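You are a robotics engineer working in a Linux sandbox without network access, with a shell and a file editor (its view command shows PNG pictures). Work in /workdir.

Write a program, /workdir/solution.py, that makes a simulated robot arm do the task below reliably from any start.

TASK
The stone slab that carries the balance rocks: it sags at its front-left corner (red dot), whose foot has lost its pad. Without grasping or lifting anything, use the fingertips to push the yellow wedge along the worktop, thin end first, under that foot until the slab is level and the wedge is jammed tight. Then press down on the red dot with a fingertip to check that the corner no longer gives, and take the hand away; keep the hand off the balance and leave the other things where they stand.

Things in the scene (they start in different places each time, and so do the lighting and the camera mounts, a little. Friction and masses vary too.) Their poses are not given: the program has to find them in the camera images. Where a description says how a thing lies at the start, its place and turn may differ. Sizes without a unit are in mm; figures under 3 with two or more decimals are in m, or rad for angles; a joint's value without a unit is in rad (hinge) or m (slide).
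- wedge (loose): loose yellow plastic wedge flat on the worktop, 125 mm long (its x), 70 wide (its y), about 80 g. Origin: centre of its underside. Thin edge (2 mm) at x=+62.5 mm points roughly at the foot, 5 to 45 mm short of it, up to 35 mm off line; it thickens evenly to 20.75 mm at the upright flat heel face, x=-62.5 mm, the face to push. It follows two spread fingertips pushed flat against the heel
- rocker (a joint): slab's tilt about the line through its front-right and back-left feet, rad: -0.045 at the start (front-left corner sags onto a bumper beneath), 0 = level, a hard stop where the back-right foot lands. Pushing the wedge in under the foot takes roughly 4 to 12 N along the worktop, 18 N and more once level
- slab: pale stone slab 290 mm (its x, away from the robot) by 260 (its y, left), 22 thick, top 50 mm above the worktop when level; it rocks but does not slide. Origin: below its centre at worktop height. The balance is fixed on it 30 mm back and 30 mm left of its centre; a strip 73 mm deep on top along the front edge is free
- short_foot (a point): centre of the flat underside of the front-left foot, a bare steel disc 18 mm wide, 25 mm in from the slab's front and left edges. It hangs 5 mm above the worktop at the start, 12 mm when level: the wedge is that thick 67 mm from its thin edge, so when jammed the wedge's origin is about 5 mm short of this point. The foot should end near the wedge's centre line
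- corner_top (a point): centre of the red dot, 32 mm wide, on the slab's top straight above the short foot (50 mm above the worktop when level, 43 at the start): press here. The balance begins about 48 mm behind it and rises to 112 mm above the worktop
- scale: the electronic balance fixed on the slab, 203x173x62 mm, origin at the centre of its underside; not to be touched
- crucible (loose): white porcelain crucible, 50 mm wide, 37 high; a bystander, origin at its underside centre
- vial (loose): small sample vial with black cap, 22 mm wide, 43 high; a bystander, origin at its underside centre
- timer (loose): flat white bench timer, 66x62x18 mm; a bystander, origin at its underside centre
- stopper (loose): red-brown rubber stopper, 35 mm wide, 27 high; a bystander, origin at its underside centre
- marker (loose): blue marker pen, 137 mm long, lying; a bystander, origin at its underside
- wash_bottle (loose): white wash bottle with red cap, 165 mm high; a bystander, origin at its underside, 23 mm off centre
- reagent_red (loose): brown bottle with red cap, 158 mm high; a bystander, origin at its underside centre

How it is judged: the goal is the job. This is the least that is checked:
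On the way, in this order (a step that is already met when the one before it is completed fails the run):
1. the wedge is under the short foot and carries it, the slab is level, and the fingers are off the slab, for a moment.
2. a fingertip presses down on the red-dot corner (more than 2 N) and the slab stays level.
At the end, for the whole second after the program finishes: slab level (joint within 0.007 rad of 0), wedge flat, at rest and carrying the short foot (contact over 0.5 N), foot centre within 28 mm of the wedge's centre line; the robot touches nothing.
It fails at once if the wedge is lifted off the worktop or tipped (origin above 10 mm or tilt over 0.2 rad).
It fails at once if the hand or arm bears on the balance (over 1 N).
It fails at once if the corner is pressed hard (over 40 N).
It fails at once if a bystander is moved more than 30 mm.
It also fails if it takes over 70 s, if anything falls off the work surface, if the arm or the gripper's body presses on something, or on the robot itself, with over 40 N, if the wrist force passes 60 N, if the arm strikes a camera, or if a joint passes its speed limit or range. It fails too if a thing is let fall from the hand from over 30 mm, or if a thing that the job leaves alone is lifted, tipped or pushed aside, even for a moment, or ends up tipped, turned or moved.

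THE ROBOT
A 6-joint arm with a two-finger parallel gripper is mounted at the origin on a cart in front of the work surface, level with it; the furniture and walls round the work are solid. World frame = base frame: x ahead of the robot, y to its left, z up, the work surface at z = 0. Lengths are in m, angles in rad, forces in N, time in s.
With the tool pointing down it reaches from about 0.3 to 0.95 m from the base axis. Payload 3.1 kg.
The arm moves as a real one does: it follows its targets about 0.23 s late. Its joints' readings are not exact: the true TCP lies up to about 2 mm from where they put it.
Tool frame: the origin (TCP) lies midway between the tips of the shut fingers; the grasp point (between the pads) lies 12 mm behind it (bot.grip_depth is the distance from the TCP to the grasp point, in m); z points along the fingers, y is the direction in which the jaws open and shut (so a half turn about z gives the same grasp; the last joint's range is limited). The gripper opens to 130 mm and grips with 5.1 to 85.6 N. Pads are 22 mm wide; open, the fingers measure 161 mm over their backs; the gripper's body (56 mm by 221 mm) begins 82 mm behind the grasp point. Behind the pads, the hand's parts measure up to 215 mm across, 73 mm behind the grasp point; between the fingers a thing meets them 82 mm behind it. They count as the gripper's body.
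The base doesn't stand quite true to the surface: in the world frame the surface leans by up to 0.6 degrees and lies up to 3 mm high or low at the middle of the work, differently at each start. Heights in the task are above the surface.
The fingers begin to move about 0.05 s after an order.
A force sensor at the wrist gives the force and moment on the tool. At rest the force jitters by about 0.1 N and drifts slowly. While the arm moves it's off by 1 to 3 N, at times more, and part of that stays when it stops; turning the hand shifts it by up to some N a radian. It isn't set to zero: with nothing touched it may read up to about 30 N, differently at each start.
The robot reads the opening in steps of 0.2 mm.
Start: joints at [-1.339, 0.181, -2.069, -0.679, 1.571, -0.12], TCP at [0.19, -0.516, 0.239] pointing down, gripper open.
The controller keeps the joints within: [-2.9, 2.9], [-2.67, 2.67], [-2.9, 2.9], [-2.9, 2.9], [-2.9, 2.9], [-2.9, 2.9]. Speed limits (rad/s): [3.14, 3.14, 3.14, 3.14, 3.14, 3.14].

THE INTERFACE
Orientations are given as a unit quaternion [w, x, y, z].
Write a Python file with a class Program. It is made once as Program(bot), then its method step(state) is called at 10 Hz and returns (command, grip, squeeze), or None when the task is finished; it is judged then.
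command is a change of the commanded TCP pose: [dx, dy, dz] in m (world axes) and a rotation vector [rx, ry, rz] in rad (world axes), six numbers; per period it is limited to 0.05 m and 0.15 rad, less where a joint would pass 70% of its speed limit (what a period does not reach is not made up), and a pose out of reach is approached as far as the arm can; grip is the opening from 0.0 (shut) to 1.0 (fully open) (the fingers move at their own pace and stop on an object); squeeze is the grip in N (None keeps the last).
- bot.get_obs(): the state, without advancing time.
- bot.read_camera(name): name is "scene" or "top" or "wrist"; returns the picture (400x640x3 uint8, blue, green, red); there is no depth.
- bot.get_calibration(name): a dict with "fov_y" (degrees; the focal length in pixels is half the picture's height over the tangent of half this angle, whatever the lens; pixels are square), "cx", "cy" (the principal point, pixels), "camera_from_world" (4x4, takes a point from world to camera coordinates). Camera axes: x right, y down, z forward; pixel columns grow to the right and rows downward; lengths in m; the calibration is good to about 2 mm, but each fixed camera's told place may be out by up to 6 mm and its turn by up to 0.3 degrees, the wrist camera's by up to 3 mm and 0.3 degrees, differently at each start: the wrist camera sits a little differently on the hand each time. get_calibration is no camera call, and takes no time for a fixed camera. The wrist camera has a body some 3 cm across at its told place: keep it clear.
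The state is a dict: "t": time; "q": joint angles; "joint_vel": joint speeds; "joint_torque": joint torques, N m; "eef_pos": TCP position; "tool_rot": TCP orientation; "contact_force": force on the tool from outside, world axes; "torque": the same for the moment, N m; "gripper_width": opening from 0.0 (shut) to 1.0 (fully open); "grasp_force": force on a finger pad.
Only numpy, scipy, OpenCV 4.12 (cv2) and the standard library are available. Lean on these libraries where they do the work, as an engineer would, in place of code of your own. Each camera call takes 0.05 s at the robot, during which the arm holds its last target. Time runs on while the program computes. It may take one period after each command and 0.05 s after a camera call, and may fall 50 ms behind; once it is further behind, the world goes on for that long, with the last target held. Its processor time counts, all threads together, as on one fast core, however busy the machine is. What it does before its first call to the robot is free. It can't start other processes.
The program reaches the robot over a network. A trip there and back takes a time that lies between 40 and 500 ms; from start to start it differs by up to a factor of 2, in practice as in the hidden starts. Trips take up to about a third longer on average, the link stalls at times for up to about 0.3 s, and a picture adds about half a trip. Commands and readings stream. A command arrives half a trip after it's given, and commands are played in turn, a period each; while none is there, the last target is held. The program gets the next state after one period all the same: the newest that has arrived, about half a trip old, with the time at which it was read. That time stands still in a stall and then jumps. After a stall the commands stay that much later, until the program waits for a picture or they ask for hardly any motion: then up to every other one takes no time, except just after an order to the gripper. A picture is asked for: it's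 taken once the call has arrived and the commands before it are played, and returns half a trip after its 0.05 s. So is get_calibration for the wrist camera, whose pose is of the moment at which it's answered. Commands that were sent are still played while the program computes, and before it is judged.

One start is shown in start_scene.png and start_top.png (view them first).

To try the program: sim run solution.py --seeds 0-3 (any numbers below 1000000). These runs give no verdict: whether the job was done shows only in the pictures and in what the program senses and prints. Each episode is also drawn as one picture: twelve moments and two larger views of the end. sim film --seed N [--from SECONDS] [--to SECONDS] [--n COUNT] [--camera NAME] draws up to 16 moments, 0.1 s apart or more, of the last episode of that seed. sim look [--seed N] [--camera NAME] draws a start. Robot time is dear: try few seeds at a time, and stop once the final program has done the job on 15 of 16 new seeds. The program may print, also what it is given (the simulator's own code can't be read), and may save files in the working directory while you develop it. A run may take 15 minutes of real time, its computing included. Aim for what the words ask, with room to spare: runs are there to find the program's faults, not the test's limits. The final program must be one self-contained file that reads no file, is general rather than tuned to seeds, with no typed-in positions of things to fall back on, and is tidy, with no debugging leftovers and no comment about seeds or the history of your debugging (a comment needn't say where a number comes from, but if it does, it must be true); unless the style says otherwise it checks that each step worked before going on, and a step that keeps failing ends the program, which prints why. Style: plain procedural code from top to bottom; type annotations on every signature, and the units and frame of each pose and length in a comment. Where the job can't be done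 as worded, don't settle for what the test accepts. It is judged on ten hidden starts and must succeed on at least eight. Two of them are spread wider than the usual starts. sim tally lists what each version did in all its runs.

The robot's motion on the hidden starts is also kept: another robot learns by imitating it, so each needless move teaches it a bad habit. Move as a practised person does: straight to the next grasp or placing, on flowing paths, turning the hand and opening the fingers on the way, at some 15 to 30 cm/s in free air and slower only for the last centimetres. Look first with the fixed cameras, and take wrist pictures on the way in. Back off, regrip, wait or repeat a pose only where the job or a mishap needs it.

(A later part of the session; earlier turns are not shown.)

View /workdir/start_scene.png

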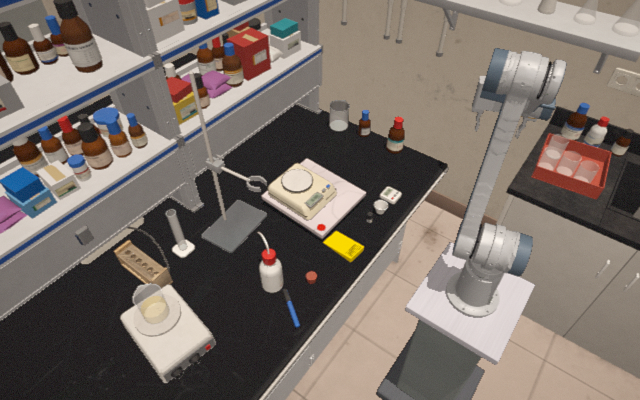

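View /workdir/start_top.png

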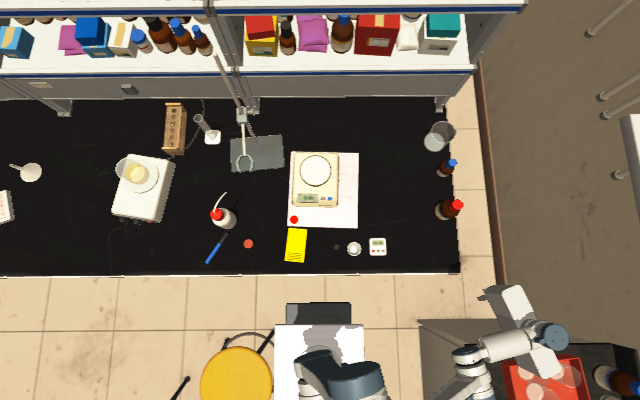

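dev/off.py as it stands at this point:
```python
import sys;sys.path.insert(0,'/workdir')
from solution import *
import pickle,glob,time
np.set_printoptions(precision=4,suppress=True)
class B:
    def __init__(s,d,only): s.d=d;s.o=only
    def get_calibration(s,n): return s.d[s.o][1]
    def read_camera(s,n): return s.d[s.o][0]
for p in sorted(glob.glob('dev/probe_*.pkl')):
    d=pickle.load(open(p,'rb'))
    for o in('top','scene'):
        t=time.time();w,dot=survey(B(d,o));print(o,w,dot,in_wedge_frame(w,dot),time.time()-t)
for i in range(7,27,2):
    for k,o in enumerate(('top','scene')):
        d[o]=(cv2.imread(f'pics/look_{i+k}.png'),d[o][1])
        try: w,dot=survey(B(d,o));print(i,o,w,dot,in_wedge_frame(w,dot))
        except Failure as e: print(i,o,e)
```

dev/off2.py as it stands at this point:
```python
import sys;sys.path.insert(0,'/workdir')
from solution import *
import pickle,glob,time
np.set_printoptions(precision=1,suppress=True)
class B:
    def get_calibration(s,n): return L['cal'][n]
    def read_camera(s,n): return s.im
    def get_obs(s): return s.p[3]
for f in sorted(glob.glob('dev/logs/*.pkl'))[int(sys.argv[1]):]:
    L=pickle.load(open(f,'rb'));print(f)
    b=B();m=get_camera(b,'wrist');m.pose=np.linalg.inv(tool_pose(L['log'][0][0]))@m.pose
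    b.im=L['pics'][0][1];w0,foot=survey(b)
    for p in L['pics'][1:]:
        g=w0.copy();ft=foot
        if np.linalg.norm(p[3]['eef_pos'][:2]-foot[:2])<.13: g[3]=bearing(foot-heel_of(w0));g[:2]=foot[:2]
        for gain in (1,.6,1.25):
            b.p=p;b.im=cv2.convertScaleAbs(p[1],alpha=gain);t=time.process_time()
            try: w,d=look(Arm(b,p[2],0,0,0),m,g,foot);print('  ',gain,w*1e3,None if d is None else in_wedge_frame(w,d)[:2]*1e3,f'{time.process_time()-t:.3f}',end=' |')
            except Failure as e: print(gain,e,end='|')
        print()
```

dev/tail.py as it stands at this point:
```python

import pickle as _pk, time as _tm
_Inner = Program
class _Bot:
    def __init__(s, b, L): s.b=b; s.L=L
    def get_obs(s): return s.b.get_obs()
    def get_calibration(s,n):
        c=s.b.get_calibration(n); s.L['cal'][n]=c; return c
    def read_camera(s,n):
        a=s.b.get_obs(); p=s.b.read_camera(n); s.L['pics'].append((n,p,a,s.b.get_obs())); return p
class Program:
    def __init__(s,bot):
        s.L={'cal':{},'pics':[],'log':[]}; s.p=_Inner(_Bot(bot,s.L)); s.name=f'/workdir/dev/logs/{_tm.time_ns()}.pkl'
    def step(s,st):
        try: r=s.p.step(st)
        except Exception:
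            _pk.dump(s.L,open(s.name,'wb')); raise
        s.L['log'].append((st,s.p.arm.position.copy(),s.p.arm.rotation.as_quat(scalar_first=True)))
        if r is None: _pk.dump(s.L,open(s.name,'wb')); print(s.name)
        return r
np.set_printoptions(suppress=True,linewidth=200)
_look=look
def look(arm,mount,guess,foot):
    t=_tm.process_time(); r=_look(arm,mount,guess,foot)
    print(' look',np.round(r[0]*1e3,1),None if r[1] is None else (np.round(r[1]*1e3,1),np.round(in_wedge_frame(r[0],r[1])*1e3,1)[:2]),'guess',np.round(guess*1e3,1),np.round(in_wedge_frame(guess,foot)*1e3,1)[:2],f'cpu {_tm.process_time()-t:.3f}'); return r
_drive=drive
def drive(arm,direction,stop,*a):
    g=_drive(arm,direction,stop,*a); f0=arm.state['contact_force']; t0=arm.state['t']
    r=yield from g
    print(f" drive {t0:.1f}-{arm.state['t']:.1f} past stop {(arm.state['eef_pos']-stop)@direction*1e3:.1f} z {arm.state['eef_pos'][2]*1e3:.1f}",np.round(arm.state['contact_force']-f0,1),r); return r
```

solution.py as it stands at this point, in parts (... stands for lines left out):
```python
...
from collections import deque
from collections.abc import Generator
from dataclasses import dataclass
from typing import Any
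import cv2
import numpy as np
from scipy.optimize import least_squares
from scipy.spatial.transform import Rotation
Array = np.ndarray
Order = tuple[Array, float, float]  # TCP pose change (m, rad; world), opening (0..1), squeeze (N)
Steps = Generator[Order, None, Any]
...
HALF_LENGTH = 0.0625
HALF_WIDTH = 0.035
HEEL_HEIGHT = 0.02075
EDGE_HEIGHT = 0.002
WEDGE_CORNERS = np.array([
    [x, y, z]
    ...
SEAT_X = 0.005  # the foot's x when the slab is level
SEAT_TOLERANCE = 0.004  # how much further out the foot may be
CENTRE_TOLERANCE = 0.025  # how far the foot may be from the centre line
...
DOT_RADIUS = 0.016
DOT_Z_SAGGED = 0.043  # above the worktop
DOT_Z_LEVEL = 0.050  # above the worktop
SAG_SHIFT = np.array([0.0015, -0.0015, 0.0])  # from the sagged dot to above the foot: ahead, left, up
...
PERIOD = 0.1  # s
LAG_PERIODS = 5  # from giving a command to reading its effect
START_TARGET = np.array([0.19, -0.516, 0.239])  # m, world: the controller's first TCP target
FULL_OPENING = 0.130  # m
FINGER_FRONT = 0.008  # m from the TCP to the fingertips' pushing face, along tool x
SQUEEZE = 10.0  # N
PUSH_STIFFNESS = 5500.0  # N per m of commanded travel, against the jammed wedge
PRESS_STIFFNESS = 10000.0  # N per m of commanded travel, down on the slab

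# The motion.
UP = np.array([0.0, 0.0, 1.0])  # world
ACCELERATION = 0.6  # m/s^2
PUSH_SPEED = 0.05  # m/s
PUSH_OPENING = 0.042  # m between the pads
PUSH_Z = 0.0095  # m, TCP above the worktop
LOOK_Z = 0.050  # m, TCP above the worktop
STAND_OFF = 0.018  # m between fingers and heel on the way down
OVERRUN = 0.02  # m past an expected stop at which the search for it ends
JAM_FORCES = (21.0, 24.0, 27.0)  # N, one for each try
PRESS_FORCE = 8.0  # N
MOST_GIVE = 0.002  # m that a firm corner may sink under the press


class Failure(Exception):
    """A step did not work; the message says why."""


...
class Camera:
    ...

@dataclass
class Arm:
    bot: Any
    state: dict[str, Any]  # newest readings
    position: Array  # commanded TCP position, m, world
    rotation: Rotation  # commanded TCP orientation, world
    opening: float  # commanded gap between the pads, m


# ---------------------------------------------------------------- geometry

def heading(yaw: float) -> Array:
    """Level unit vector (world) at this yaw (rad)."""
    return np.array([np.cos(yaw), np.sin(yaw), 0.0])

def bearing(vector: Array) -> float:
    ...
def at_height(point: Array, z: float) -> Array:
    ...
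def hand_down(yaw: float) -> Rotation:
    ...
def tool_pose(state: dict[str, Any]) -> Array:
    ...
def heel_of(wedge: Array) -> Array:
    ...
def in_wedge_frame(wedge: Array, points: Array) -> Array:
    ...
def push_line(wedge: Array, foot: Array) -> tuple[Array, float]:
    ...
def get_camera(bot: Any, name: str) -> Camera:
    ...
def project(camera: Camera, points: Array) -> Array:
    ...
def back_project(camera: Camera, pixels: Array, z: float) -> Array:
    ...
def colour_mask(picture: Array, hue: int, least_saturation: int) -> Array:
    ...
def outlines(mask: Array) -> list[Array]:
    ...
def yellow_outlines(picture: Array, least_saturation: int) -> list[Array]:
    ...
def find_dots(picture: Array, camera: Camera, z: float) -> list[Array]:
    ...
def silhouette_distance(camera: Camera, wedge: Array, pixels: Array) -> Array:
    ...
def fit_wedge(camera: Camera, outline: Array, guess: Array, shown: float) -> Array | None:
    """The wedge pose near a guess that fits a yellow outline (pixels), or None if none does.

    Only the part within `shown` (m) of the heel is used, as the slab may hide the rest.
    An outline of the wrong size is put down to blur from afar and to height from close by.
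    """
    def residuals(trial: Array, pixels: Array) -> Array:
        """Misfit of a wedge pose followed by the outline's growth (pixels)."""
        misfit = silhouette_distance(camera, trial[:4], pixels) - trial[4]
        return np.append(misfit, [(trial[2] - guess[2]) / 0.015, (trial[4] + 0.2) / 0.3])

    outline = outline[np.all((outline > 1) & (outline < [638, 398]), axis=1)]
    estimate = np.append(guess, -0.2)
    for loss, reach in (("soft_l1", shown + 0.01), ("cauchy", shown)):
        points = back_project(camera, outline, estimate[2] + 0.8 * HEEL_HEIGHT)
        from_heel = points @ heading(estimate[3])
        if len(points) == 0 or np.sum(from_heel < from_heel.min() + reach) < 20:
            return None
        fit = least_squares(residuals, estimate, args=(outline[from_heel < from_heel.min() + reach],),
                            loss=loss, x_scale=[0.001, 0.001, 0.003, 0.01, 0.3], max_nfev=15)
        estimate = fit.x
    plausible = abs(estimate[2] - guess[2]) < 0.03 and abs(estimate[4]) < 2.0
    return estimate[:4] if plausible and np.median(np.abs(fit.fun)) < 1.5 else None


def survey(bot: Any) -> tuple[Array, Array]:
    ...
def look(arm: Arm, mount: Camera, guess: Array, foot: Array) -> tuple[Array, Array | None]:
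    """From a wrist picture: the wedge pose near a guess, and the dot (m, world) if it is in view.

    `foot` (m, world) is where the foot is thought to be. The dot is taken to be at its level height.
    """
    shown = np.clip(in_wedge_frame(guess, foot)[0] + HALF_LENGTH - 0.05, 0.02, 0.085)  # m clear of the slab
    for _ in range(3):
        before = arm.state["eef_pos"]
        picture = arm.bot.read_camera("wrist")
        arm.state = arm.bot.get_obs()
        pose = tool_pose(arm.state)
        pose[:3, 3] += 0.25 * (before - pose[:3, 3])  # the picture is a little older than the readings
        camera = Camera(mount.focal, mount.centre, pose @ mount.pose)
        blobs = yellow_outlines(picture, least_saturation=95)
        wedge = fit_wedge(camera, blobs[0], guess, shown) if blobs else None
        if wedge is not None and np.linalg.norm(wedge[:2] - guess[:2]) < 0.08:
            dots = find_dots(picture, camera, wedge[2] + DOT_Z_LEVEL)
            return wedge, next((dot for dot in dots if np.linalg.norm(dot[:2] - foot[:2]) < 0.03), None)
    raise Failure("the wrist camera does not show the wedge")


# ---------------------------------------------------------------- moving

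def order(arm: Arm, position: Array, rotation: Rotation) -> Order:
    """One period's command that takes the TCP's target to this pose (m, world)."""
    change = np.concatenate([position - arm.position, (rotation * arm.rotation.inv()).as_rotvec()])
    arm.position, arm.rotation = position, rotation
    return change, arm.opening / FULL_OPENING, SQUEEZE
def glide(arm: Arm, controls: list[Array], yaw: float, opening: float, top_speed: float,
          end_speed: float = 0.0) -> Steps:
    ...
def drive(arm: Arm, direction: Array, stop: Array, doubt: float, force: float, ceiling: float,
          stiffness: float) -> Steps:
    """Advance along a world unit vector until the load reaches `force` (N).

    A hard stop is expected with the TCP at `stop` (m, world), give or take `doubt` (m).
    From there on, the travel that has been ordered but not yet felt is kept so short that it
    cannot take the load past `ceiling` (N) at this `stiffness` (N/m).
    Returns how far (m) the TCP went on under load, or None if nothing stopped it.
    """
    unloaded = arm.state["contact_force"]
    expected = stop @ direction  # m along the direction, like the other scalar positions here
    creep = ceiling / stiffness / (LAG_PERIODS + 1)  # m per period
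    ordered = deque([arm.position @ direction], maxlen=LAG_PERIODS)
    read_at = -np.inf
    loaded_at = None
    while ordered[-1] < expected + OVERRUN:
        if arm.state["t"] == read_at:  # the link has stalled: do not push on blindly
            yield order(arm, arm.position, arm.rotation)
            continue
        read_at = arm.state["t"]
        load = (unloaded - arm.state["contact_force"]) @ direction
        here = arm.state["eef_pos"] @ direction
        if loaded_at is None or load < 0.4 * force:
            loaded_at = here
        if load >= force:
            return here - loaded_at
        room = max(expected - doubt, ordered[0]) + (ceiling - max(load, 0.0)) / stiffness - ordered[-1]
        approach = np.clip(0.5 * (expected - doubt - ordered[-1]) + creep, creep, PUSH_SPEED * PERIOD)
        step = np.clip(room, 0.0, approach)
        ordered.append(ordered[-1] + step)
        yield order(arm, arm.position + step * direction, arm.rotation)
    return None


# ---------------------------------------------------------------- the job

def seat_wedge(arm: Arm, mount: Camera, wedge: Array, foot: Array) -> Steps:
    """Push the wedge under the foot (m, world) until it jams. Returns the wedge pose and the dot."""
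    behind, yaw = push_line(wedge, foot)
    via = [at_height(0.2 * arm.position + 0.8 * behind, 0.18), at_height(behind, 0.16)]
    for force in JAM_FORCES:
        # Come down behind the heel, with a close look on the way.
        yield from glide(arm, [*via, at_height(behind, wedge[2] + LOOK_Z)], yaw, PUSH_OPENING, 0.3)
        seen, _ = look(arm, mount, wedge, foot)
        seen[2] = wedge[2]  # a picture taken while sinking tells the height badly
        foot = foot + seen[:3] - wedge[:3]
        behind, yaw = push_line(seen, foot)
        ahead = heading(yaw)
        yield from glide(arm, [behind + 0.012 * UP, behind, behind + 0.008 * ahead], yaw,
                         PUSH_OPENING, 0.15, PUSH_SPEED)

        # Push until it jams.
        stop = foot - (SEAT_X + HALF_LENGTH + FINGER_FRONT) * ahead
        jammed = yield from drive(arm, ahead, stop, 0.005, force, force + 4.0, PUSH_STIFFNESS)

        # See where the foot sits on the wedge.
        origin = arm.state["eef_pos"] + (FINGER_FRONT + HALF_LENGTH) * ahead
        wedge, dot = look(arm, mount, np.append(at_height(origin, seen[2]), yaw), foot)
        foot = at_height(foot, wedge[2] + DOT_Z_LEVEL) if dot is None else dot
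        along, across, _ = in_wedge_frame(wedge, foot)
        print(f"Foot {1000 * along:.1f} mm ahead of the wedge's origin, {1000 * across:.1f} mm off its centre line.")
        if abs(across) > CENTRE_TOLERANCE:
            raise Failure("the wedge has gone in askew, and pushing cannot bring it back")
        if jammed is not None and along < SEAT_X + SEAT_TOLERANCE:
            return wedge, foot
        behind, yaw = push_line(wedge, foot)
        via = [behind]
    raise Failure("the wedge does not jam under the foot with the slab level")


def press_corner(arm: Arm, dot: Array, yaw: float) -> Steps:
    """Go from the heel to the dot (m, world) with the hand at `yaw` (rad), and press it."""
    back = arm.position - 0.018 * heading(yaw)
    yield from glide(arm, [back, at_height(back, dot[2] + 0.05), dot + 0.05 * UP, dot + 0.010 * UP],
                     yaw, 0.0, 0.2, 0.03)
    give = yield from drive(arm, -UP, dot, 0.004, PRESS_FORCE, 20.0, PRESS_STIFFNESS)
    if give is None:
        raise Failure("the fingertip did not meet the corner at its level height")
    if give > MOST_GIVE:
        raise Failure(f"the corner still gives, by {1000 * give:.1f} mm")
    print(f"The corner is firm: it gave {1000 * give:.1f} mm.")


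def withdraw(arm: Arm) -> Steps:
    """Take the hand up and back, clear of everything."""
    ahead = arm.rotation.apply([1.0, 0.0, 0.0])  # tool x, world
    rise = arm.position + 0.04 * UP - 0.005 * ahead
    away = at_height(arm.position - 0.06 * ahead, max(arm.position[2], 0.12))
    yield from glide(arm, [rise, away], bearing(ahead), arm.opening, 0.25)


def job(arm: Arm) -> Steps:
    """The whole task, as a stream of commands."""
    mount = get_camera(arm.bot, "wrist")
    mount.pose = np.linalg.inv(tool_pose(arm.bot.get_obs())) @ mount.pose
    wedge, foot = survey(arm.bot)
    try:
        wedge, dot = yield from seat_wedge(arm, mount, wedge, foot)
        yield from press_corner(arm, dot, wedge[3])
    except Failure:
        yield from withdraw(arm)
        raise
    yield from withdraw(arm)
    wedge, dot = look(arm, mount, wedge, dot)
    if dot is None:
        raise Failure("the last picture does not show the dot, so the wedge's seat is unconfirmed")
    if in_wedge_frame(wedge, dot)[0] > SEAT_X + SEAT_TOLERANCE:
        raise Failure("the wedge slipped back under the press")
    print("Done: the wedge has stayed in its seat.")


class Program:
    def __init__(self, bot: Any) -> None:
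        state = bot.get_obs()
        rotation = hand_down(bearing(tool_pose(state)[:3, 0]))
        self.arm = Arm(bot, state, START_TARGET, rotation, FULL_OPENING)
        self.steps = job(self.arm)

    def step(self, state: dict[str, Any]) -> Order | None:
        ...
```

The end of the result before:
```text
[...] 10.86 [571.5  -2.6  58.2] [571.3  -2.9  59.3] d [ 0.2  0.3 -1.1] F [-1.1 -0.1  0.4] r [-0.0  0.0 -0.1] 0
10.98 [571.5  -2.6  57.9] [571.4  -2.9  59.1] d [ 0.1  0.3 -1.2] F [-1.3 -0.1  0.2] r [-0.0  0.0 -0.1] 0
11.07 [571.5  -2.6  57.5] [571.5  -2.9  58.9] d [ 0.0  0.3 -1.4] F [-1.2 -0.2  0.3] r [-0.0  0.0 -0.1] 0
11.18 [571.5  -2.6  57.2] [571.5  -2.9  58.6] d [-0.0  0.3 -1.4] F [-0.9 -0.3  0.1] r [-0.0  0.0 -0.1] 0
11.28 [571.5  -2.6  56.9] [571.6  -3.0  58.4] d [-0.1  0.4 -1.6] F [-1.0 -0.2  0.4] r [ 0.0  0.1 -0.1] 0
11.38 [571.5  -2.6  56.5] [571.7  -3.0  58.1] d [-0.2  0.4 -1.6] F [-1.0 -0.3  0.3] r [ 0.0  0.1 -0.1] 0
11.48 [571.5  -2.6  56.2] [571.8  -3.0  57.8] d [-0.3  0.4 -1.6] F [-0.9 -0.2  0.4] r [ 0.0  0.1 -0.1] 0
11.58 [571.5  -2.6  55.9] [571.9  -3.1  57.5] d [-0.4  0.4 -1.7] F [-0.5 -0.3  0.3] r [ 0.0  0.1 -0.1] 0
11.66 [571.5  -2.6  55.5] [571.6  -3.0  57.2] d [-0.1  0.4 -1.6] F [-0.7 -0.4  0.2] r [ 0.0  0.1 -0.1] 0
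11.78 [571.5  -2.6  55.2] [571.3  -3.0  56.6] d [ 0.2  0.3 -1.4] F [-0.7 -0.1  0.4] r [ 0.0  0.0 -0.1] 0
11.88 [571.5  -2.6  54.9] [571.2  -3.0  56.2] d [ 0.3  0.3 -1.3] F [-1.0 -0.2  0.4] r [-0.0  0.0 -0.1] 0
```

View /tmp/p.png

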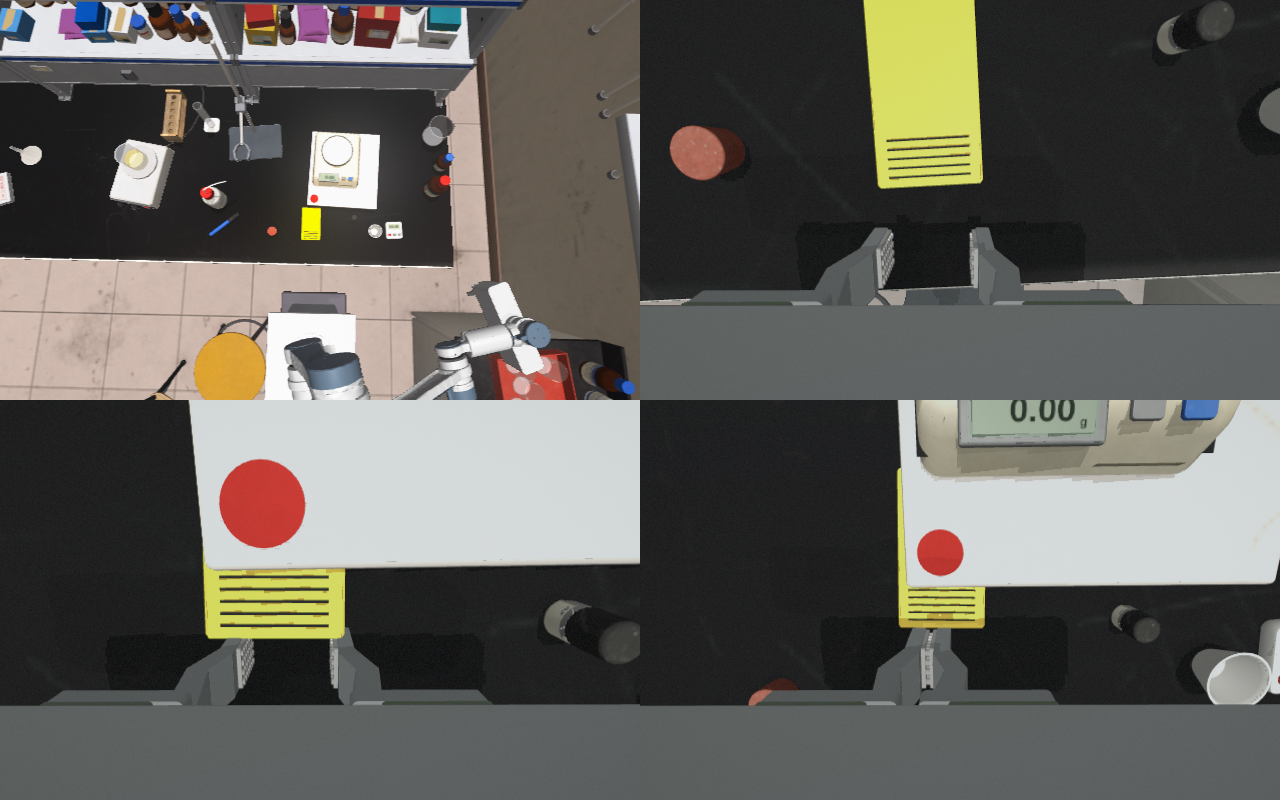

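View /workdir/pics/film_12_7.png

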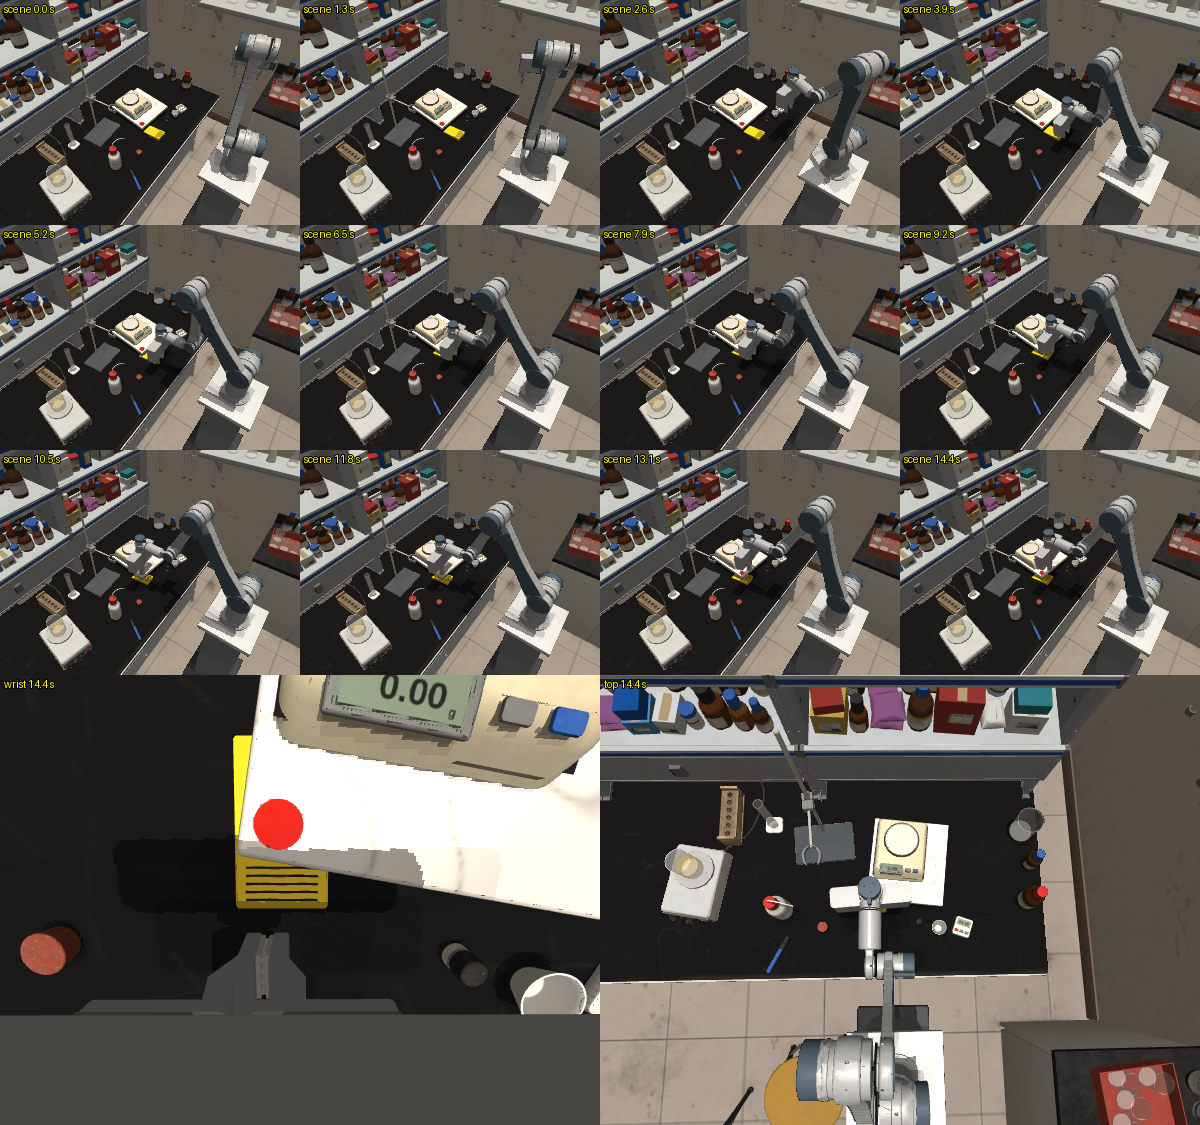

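```bash
cd /workdir; python3 - <<'E'
s=open('solution.py').read()
def r(a,b):
    global s
    assert s.count(a)==1,a
    s=s.replace(a,b)
r("PUSH_Z = 0.0095","PUSH_Z = 0.011")
r("0.25 * (before","0.15 * (before")
r("stop, 0.005, force","stop, 0.004, force")
r("""    opening: float  # commanded gap between the pads, m
""","""    opening: float  # commanded gap between the pads, m
    unloaded: Array  # N, world: what the force sensor reads with nothing touched
""")
r("""    unloaded = arm.state["contact_force"]
""","")
r("""        load = (unloaded - arm.state["contact_force"]) @ direction
""","""        # The readings lag: until the TCP is on this line they may be of the previous contact.
        on_line = np.linalg.norm(np.cross(arm.state["eef_pos"] - arm.position, direction)) < 0.02
        load = (arm.unloaded - arm.state["contact_force"]) @ direction if on_line else 0.0
""")
r("""        seen[2] = wedge[2]""","""        arm.unloaded = arm.state["contact_force"]
        seen[2] = wedge[2]""")
r("rotation, FULL_OPENING)","rotation, FULL_OPENING, state[\"contact_force\"])")
r("""    back = arm.position - 0.018 * heading(yaw)
    yield from glide(arm, [back, at_height(back, dot[2] + 0.05), dot + 0.05 * UP, dot + 0.010 * UP],
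                     yaw, 0.0, 0.2, 0.03)
""","""    back = arm.position - 0.018 * heading(yaw)  # come off the heel before rising, so as not to lift it
    hop = [back, back, at_height(back, dot[2] + 0.05), dot + 0.05 * UP, dot + 0.010 * UP]
    yield from glide(arm, hop, yaw, opening=0.0, top_speed=0.2, end_speed=0.03)
""")
r("via = [behind]","via = [behind, behind]")
open('solution.py','w').write(s)
E
sed -i 's/Arm(b,p\[2\],0,0,0)/Arm(b,p[2],0,0,0,0)/' dev/off2.py
cat > dev/scan.py <<'E'
import subprocess,sys
exec(open('dev/off.py').read().split('for p in')[0])
d=pickle.load(open(sorted(glob.glob('dev/probe_*.pkl'))[0],'rb'))
for s in range(100,160):
    p=subprocess.run(f'sim look --seed {s} --camera top',shell=True,capture_output=True,text=True).stdout.split()[-1]
    d['top']=(cv2.imread(p),d['top'][1])
    try: w,dot=survey(B(d,'top'));print(s,w[[0,1,3]],in_wedge_frame(w,dot)[:2]*1e3)
    except Failure as e: print(s,p,e)
E
time python3 dev/scan.py
```

```text
100 [ 0.4688  0.1483 -0.0155] [ 90.0423 -18.182 ]
101 [ 0.4647 -0.0497  0.2394] [ 80.7276 -26.1969]
102 [ 0.4773 -0.1106  0.0924] [ 90.4861 -27.7962]
103 [ 0.4842  0.1058 -0.0718] [83.8382  4.8113]
104 [ 0.5652 -0.0136 -0.2095] [ 88.374  -12.6123]
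105 [0.4733 0.0763 0.0758] [ 98.1471 -19.2401]
106 [0.4607 0.0363 0.2043] [87.9106  6.9506]
107 [ 0.5078  0.0096 -0.0641] [101.3887  12.4092]
108 [ 0.5025  0.0313 -0.17  ] [103.8137   2.1463]
109 [ 0.4597 -0.0448 -0.0547] [101.4198  13.5588]
110 [ 0.5084  0.0586 -0.1452] [81.2641 26.5978]
111 [ 0.4757 -0.0615 -0.099 ] [103.8336   5.4763]
112 [ 0.5263  0.1149 -0.2946] [94.1483 -8.2782]
113 [ 0.5144 -0.012  -0.2551] [82.913   4.0516]
114 [ 0.4914 -0.0041 -0.2191] [94.7776 18.0063]
115 [ 0.4754 -0.011  -0.0015] [104.1283   2.7236]
116 [ 0.4447 -0.0998  0.0888] [92.1067 14.3624]
117 [ 0.4654  0.0322 -0.1829] [95.7296  3.5207]
118 [ 0.5254 -0.0265 -0.146 ] [101.8209  -4.9162]
119 [ 0.4596  0.0552 -0.0588] [103.4721  -3.1063]
120 [ 0.4973  0.0355 -0.1013] [101.3902  28.1182]
121 [0.482  0.0429 0.1411] [83.784  24.9715]
122 [ 0.5646 -0.0436  0.1137] [ 91.1142 -22.8214]
123 [ 0.4777 -0.0617 -0.0235] [ 84.4684 -27.543 ]
124 [ 0.4106 -0.0799 -0.0134] [84.6877 12.6798]
125 [ 0.5523 -0.1058 -0.1952] [85.1646 -6.7647]
126 [ 0.474  -0.0469  0.23  ] [103.304  -15.6023]
127 [ 0.5552  0.0022 -0.0196] [85.1432  9.167 ]
128 [ 0.4839  0.1041 -0.0301] [ 90.3164 -15.1879]
129 [ 0.511  -0.0098  0.0562] [93.0954  2.1883]
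130 [ 0.5581 -0.0204 -0.1059] [85.7579  7.5743]
131 [ 0.5429 -0.0436 -0.1161] [ 79.3219 -19.3446]
132 [0.5349 0.0567 0.2604] [ 89.0762 -14.4746]
133 [ 0.4957 -0.0189  0.0805] [ 96.8579 -15.8645]
134 [ 0.5363 -0.0729 -0.0015] [86.6868  2.2268]
135 [ 0.5059 -0.0393  0.0153] [99.162   9.1696]
136 [ 0.5515  0.0087 -0.178 ] [91.7523 -8.0373]
137 [0.5202 0.0267 0.0058] [86.5875 -8.013 ]
138 [0.5177 0.0357 0.0972] [90.4139  6.1003]
139 [ 0.5356  0.0514 -0.1149] [ 89.4134 -17.8202]
140 [ 0.5011  0.0543 -0.2171] [91.8852  9.9859]
141 [ 0.4749  0.0292 -0.0577] [92.4658  5.4548]
142 [0.4972 0.0479 0.274 ] [ 83.6755 -12.0832]
143 [ 0.54   -0.0729  0.0517] [82.0325  6.9019]
144 [ 0.5433 -0.0434 -0.1486] [101.467  -17.4945]
145 [ 0.6026  0.0676 -0.2101] [86.5745 15.259 ]
146 [ 0.5037 -0.0092 -0.1626] [96.108 27.156]
147 [0.4644 0.0151 0.1343] [98.644  18.3932]
148 [0.5225 0.0146 0.0928] [ 82.5359 -15.6561]
149 [ 0.4711 -0.0188  0.1238] [100.2609  -5.078 ]
150 [ 0.4567  0.0595 -0.1104] [87.9173 -8.3831]
151 [ 0.49   -0.016  -0.1244] [101.0249  25.6916]
152 [ 0.4533  0.0779 -0.093 ] [104.4832   6.068 ]
153 [ 0.5285 -0.0535  0.2898] [84.5343 -6.8489]
154 [ 0.4841 -0.0715  0.0608] [100.8971 -13.589 ]
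155 [ 0.4989 -0.0113 -0.0144] [89.3625 15.1311]
156 [ 0.4972  0.0001 -0.2608] [87.8235 -8.9735]
157 [ 0.541  -0.0559  0.0885] [84.088   9.2043]
158 [ 0.5297 -0.0023 -0.0896] [79.1874 13.6801]
159 [ 0.5367  0.1062 -0.2517] [ 95.0227 -11.4153]

real	1m39.883s
user	0m3.248s
sys	0m0.574s
```

```bash
cd /workdir; cat solution.py dev/tail.py > dev/logged.py; sim run dev/logged.py --seeds 101,110,124,145,159; python3 - <<'E'
import pickle,glob,numpy as np,cv2
rows=[]
for f in sorted(glob.glob('dev/logs/*.pkl'))[-5:]:
    L=pickle.load(open(f,'rb')); rows.append(np.hstack([cv2.resize(p[1],None,fx=.6,fy=.6) for p in L['pics'][-3:]]))
    F=np.array([s['contact_force'] for s,_,_ in L['log']]);F-=F[0];print(F.min(0).round(1),F.max(0).round(1))
cv2.imwrite('/tmp/p.png',np.vstack(rows))
E
```

View /tmp/p.png

```text
seed 101: ran (14.23 s)
  peaks (forces smoothed over 0.04 s; joint_speed as a share of its limit): {'wrist_N': 34.69, 'joint_speed': 0.43}
  printed:
     look [452.6 -67.   -2.8 169.7] None guess [456.1 -64.9   0.  174.8] [ 82.5 -26. ] cpu 0.016
     drive 3.7-7.9 past stop 3.6 z 10.4 [-21.7   0.6  22.3] 0.0015741933015128717
     look [537.9 -77.   -0.1  -4.6] (array([539.4, -76.9,  49.9]), array([1.5, 0.1])) guess [537.  -78.5   0.   -4.9] [1.4 0.2] cpu 0.019
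    Foot 1.5 mm ahead of the wedge's origin, 0.1 mm off its centre line.
     drive 9.2-11.5 past stop 0.5 z 49.4 [-4.4  1.1  6.7] 0.00031282397576297416
    The corner is firm: it gave 0.3 mm.
     look [535.8 -77.2  -1.3  -5. ] (array([537.4, -77.1,  48.7]), array([1.6, 0.1])) guess [537.9 -77.   -0.1  -4.6] [1.5 0.1] cpu 0.012
    Done: the wedge has stayed in its seat.
    /workdir/dev/logs/1799213691944865414.pkl
seed 110: ran (14.16 s)
  peaks (forces smoothed over 0.04 s; joint_speed as a share of its limit): {'wrist_N': 35.71, 'joint_speed': 0.32}
  printed:
     look [ 504.9   35.     1.8 -130.9] None guess [ 499.2   35.8    0.  -116.8] [81.4 27. ] cpu 0.013
     drive 3.9-8.1 past stop 6.0 z 10.3 [-20.1  -1.6  23.3] 0.001185716935547032
     look [590.3  55.8   3.4  67.3] (array([592.1,  54. ,  53.4]), array([ 1.6, -1.9])) guess [589.9  52.2   0.   63.1] [-1.   0.2] cpu 0.018
    Foot 1.6 mm ahead of the wedge's origin, -1.9 mm off its centre line.
     drive 9.3-11.7 past stop 1.3 z 52.1 [-6.   1.  10.3] 0.0003751354797966455
    The corner is firm: it gave 0.4 mm.
     look [585.5  56.2   4.4  67.9] (array([587.4,  54.4,  54.4]), array([ 1.8, -2. ])) guess [590.3  55.8   3.4  67.3] [ 1.6 -1.9] cpu 0.015
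    Done: the wedge has stayed in its seat.
    /workdir/dev/logs/1799213691991154553.pkl
seed 124: ran (13.08 s)
  peaks (forces smoothed over 0.04 s; joint_speed as a share of its limit): {'wrist_N': 33.59, 'joint_speed': 0.46}
  printed:
     look [ 425.6 -100.    -3.    74.5] None guess [436.5 -98.5   0.   84.3] [85.2 12.4] cpu 0.015
     drive 3.3-7.5 past stop 3.4 z 10.4 [-22.3  -1.3  19.2] 0.0015284476729515162
     look [508.3 -80.6   0.5 165.6] (array([509.9, -79.2,  50.5]), array([1.8, 1.2])) guess [507.9 -81.1   0.  163.7] [1.6 0.4] cpu 0.016
    Foot 1.8 mm ahead of the wedge's origin, 1.2 mm off its centre line.
     drive 8.8-10.7 past stop -0.4 z 50.9 [-3.5  1.6  8.7] 0.00017961286837209905
    The corner is firm: it gave 0.2 mm.
     look [503.9 -81.2   1.3 169.6] (array([505.9, -79.9,  51.3]), array([2.2, 0.9])) guess [508.3 -80.6   0.5 165.6] [1.8 1.2] cpu 0.016
    Done: the wedge has stayed in its seat.
    /workdir/dev/logs/1799213691778311276.pkl
seed 145: ran (15.55 s)
  peaks (forces smoothed over 0.04 s; joint_speed as a share of its limit): {'wrist_N': 34.63, 'joint_speed': 0.24}
  printed:
     look [ 564.3   38.8   -0.9 -199. ] None guess [ 565.8   42.8    0.  -191. ] [87.  16.6] cpu 0.016
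     drive 4.0-8.7 past stop 7.0 z 10.2 [-22.5  -1.9  19.5] 0.0014414981228254575
     look [655.5  38.3   3.3 -89.2] (array([656.6,  37.8,  53.3]), array([ 1.1, -0.5])) guess [654.9  38.7   0.  -83.5] [-2.  -0.2] cpu 0.014
    Foot 1.1 mm ahead of the wedge's origin, -0.5 mm off its centre line.
     drive 10.0-13.0 past stop 2.2 z 51.1 [-5.5  0.2  8.1] 8.422466474881929e-05
    The corner is firm: it gave 0.1 mm.
     look [652.9  38.7   2.8 -87.7] (array([654. ,  38. ,  52.8]), array([ 1.1, -0.7])) guess [655.5  38.3   3.3 -89.2] [ 1.1 -0.5] cpu 0.014
    Done: the wedge has stayed in its seat.
    /workdir/dev/logs/1799213691741673281.pkl
seed 159: ran (13.73 s)
  peaks (forces smoothed over 0.04 s; joint_speed as a share of its limit): {'wrist_N': 33.71, 'joint_speed': 0.26}
  printed:
     look [ 526.5   99.    -4.7 -199.4] None guess [ 519.8   97.1    0.  -180.1] [ 96.1 -11.2] cpu 0.021
     drive 4.2-8.4 past stop 3.3 z 10.3 [-21.7   2.9  21.4] 0.0017190589790997413
     look [ 621.7   71.4   -2.5 -258.8] (array([623. ,  72.2,  47.5]), array([1.1, 1.1])) guess [ 617.4   71.1    0.  -257.9] [1.7 0.1] cpu 0.013
    Foot 1.1 mm ahead of the wedge's origin, 1.1 mm off its centre line.
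     drive 9.7-11.2 past stop -2.2 z 49.7 [-7.3 -0.4  8.9] 0.0006602600611170933
    The corner is firm: it gave 0.7 mm.
     look [ 617.2   73.2   -0.8 -270.1] (array([618.5,  74.6,  49.2]), array([0.9, 1.7])) guess [ 621.7   71.4   -2.5 -258.8] [1.1 1.1] cpu 0.013
    Done: the wedge has stayed in its seat.
    /workdir/dev/logs/1799213701445917001.pkl
seed 101 drawn, picture: /workdir/pics/film_17_101.png
seed 110 drawn, picture: /workdir/pics/film_17_110.png
seed 124 drawn, picture: /workdir/pics/film_17_124.png
seed 145 drawn, picture: /workdir/pics/film_17_145.png
seed 159 drawn, picture: /workdir/pics/film_17_159.png
5 run
[-25.7  -1.5  -1.6] [ 0.7  1.7 23.3]
[-24.9  -2.1  -1.8] [ 0.7  2.6 23.2]
[-24.5  -1.5  -0.8] [ 1.5  1.7 25.3]
[-23.4  -1.4  -1.7] [ 1.4  1.8 26.9]
[-23.4  -1.7  -1.7] [ 1.5  2.1 23.1]
```

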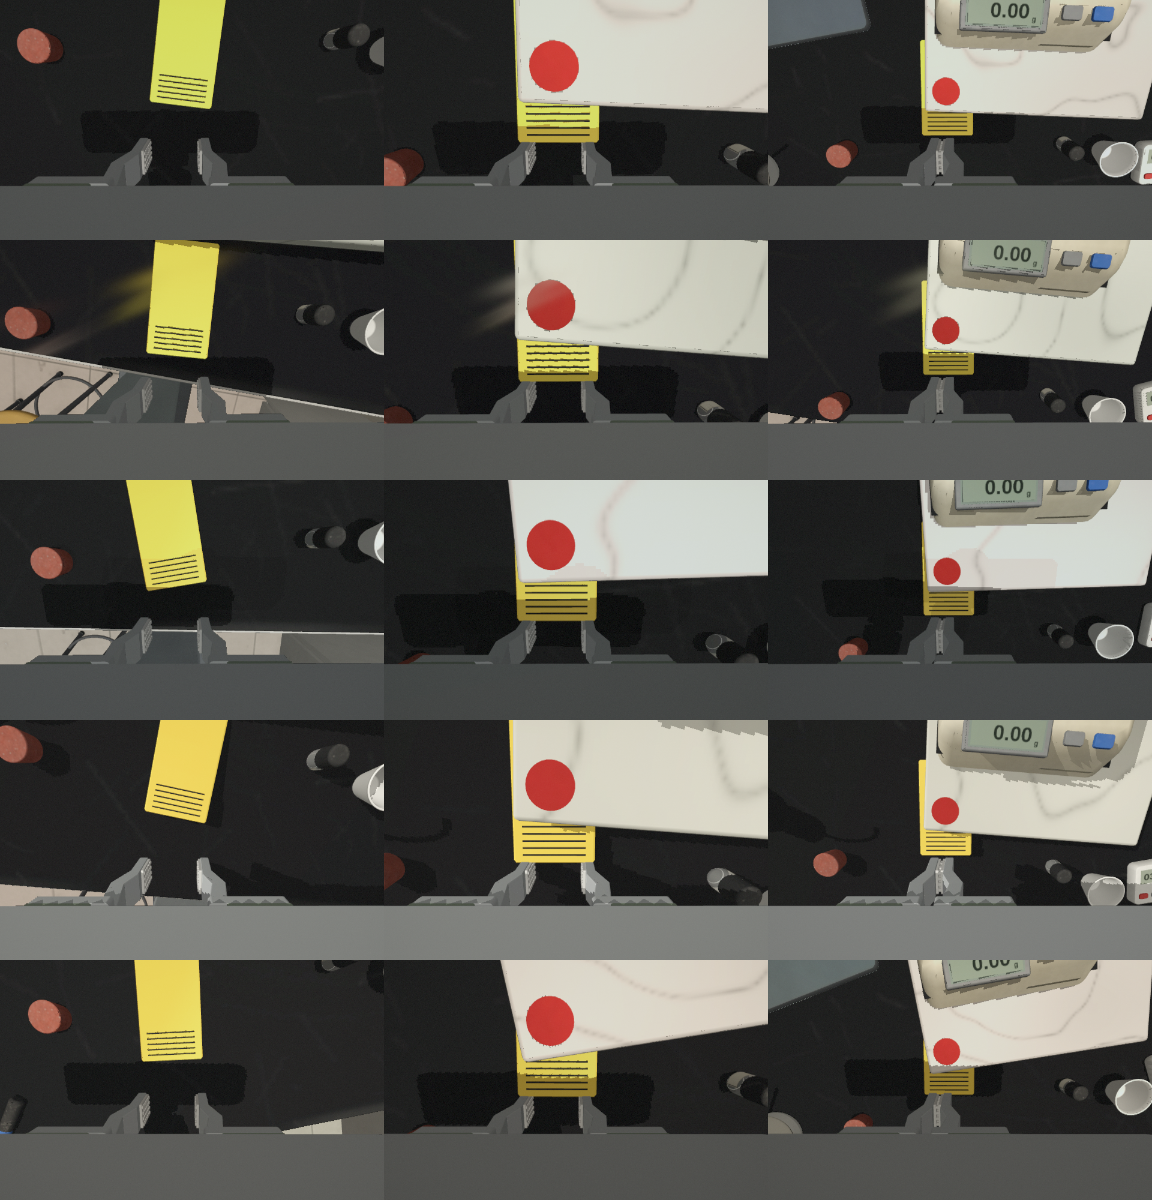

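```bash
cd /workdir; python3 - <<'E'
s=open('solution.py').read()
def r(a,b):
    global s
    assert s.count(a)==1,a
    s=s.replace(a,b)
a=s.index("def look(");b=s.index("# ---------------------------------------------------------------- moving")
s=s[:a]+'''def look(arm: Arm, mount: Camera, guess: Array, foot: Array) -> tuple[Array | None, Array | None]:
    """From a wrist picture: the wedge pose near a guess, and the dot (m, world); None if not made out.

    `foot` (m, world) is where the foot is thought to be. The dot is taken to be at its level height.
    """
    shown = np.clip(in_wedge_frame(guess, foot)[0] + HALF_LENGTH - 0.05, 0.02, 0.085)  # m clear of the slab
    for _ in range(2):
        before = arm.state["eef_pos"]
        picture = arm.bot.read_camera("wrist")
        arm.state = arm.bot.get_obs()
        pose = tool_pose(arm.state)
        pose[:3, 3] += 0.15 * (before - pose[:3, 3])  # the picture is a little older than the readings
        camera = Camera(mount.focal, mount.centre, pose @ mount.pose)
        for outline in yellow_outlines(picture, least_saturation=95)[:3]:
            wedge = fit_wedge(camera, outline, guess, shown)
            if wedge is not None and np.linalg.norm(wedge[:2] - guess[:2]) < 0.04:
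                dots = find_dots(picture, camera, wedge[2] + DOT_Z_LEVEL)
                return wedge, next((dot for dot in dots if np.linalg.norm(dot[:2] - foot[:2]) < 0.03), None)
    print("The wrist camera cannot make out the wedge.")
    return None, None


'''+s[b:]
a=s.index("def seat_wedge(");b=s.index("def withdraw(")
s=s[:a]+'''def push_wedge(arm: Arm, mount: Camera, wedge: Array, foot: Array, via: list[Array], force: float) -> Steps:
    """Come down behind the heel by way of `via` (m, world) and push until the load is `force` (N).

    `wedge` is the wedge pose and `foot` a point above the foot (m, world), as known so far.
    Returns both as they are after the push, judged by where the fingers stopped.
    """
    behind, yaw = push_line(wedge, foot)
    yield from glide(arm, [*via, at_height(behind, wedge[2] + LOOK_Z)], yaw, PUSH_OPENING, top_speed=0.3)
    seen, _ = look(arm, mount, wedge, foot)
    arm.unloaded = arm.state["contact_force"]
    if seen is not None:
        seen[2] = wedge[2]  # a picture taken while sinking tells the height badly
        wedge, foot = seen, foot + seen[:3] - wedge[:3]

    behind, yaw = push_line(wedge, foot)
    ahead = heading(yaw)
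    yield from glide(arm, [behind + 0.012 * UP, behind, behind + 0.008 * ahead], yaw, PUSH_OPENING,
                     top_speed=0.15, end_speed=PUSH_SPEED)
    stop = foot - (SEAT_X + HALF_LENGTH + FINGER_FRONT) * ahead
    doubt = FAR_DOUBT if seen is None else CLOSE_DOUBT
    if (yield from drive(arm, ahead, stop, doubt, force, force + 4.0, PUSH_STIFFNESS)) is None:
        raise Failure("the fingers passed the wedge's seat without it jamming")
    origin = at_height(arm.state["eef_pos"] + (FINGER_FRONT + HALF_LENGTH) * ahead, wedge[2])
    return np.append(origin, yaw), foot


def seat_wedge(arm: Arm, mount: Camera, wedge: Array, foot: Array) -> Steps:
    """Jam the wedge (a wedge pose) under the foot (m, world), pushing harder if it stops short.

    Returns the wedge pose, the dot (m, world) and the doubt (m) about the dot's height.
    """
    behind, _ = push_line(wedge, foot)
    via = [at_height(0.2 * arm.position + 0.8 * behind, 0.18), at_height(behind, 0.16)]
    for force in JAM_FORCES:
        wedge, foot = yield from push_wedge(arm, mount, wedge, foot, via, force)
        seen, dot = look(arm, mount, wedge, foot)
        wedge = wedge if seen is None else seen
        foot = at_height(foot, wedge[2] + DOT_Z_LEVEL) if dot is None else dot
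        along, across, _ = in_wedge_frame(wedge, foot)
        print(f"The foot is at x = {1000 * along:.1f} mm, y = {1000 * across:.1f} mm on the wedge.")
        if abs(across) > CENTRE_TOLERANCE:
            raise Failure("the wedge has gone in askew, and pushing cannot bring it back")
        if along < SEAT_X + SEAT_TOLERANCE:
            return wedge, foot, FAR_DOUBT if dot is None else CLOSE_DOUBT
        behind, _ = push_line(wedge, foot)
        via = [behind, behind]
    raise Failure("the wedge keeps sticking before the slab is level")


def press_corner(arm: Arm, dot: Array, doubt: float, yaw: float) -> Steps:
    """Go from the heel to the dot (m, world; height good to `doubt`, m) and press it, hand at `yaw` (rad)."""
    back = arm.position - 0.018 * heading(yaw)  # come off the heel before rising, so as not to lift it
    hop = [back, back, at_height(back, dot[2] + 0.05), dot + 0.05 * UP, dot + (doubt + 0.006) * UP]
    yield from glide(arm, hop, yaw, opening=0.0, top_speed=0.2, end_speed=0.03)
    give = yield from drive(arm, -UP, dot, doubt, PRESS_FORCE, PRESS_CEILING, PRESS_STIFFNESS)
    if give is None:
        raise Failure("the fingertip did not meet the corner")
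    if give > MOST_GIVE:
        raise Failure(f"the corner still gives, by {1000 * give:.1f} mm")
    print(f"The corner is firm: it gave {1000 * give:.1f} mm.")


'''+s[b:]
r("""        wedge, dot = yield from seat_wedge(arm, mount, wedge, foot)
        yield from press_corner(arm, dot, wedge[3])""","""        wedge, dot, doubt = yield from seat_wedge(arm, mount, wedge, foot)
        yield from press_corner(arm, dot, doubt, wedge[3])""")
r("the last picture does not show the dot, so","the last picture does not show wedge and dot, so")
r("OVERRUN = 0.02 ","""CLOSE_DOUBT = 0.004  # m of error allowed for in a place seen by the wrist camera
FAR_DOUBT = 0.010  # m of error allowed for in a place seen only by a fixed camera
OVERRUN = 0.025 """)
r("PRESS_FORCE = 8.0  # N\n","PRESS_FORCE = 8.0  # N at which the press is ended\nPRESS_CEILING = 20.0  # N that it may reach meanwhile\n")
r("abs(estimate[2] - guess[2]) < 0.03","abs(estimate[2] - guess[2]) < 0.02")
open('solution.py','w').write(s)
t=open('dev/tail.py').read().split("np.set_printoptions")[0]
open('dev/tail.py','w').write(t)
E
(cat solution.py dev/tail.py; echo "JAM_FORCES=(1.5,24.,27.)") > dev/fault_short.py
(cat solution.py dev/tail.py; cat <<'E'
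_rc=_Bot.read_camera
_Bot.read_camera=lambda s,n: _rc(s,n)*(n!='wrist')
E
) > dev/fault_blind.py
sim run dev/fault_short.py --seeds 5; sim run dev/fault_blind.py --seeds 124
```

```text
seed 5: ran (14.17 s)
  peaks (forces smoothed over 0.04 s; joint_speed as a share of its limit): {'wrist_N': 41.21, 'joint_speed': 0.3}
  printed:
    The foot is at x = 35.9 mm, y = -0.1 mm on the wedge.
    The foot is at x = 1.4 mm, y = -0.2 mm on the wedge.
    The corner is firm: it gave 0.1 mm.
    Done: the wedge has stayed in its seat.
    /workdir/dev/logs/1799213753953552914.pkl
seed 5 drawn, picture: /workdir/pics/film_18_5.png
1 run
seed 124: ran (17.85 s)
  peaks (forces smoothed over 0.04 s; joint_speed as a share of its limit): {'wrist_N': 41.3, 'joint_speed': 0.46}
  printed:
    The wrist camera cannot make out the wedge.
    The wrist camera cannot make out the wedge.
    The foot is at x = 12.7 mm, y = 0.3 mm on the wedge.
    The wrist camera cannot make out the wedge.
    The wrist camera cannot make out the wedge.
    The foot is at x = 12.5 mm, y = 0.5 mm on the wedge.
    The wrist camera cannot make out the wedge.
    The wrist camera cannot make out the wedge.
    The foot is at x = 12.3 mm, y = 0.7 mm on the wedge.
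    Stopped: the wedge keeps sticking before the slab is level.
    /workdir/dev/logs/1799213765499902949.pkl
seed 124 drawn, picture: /workdir/pics/film_19_124.png
1 run
```

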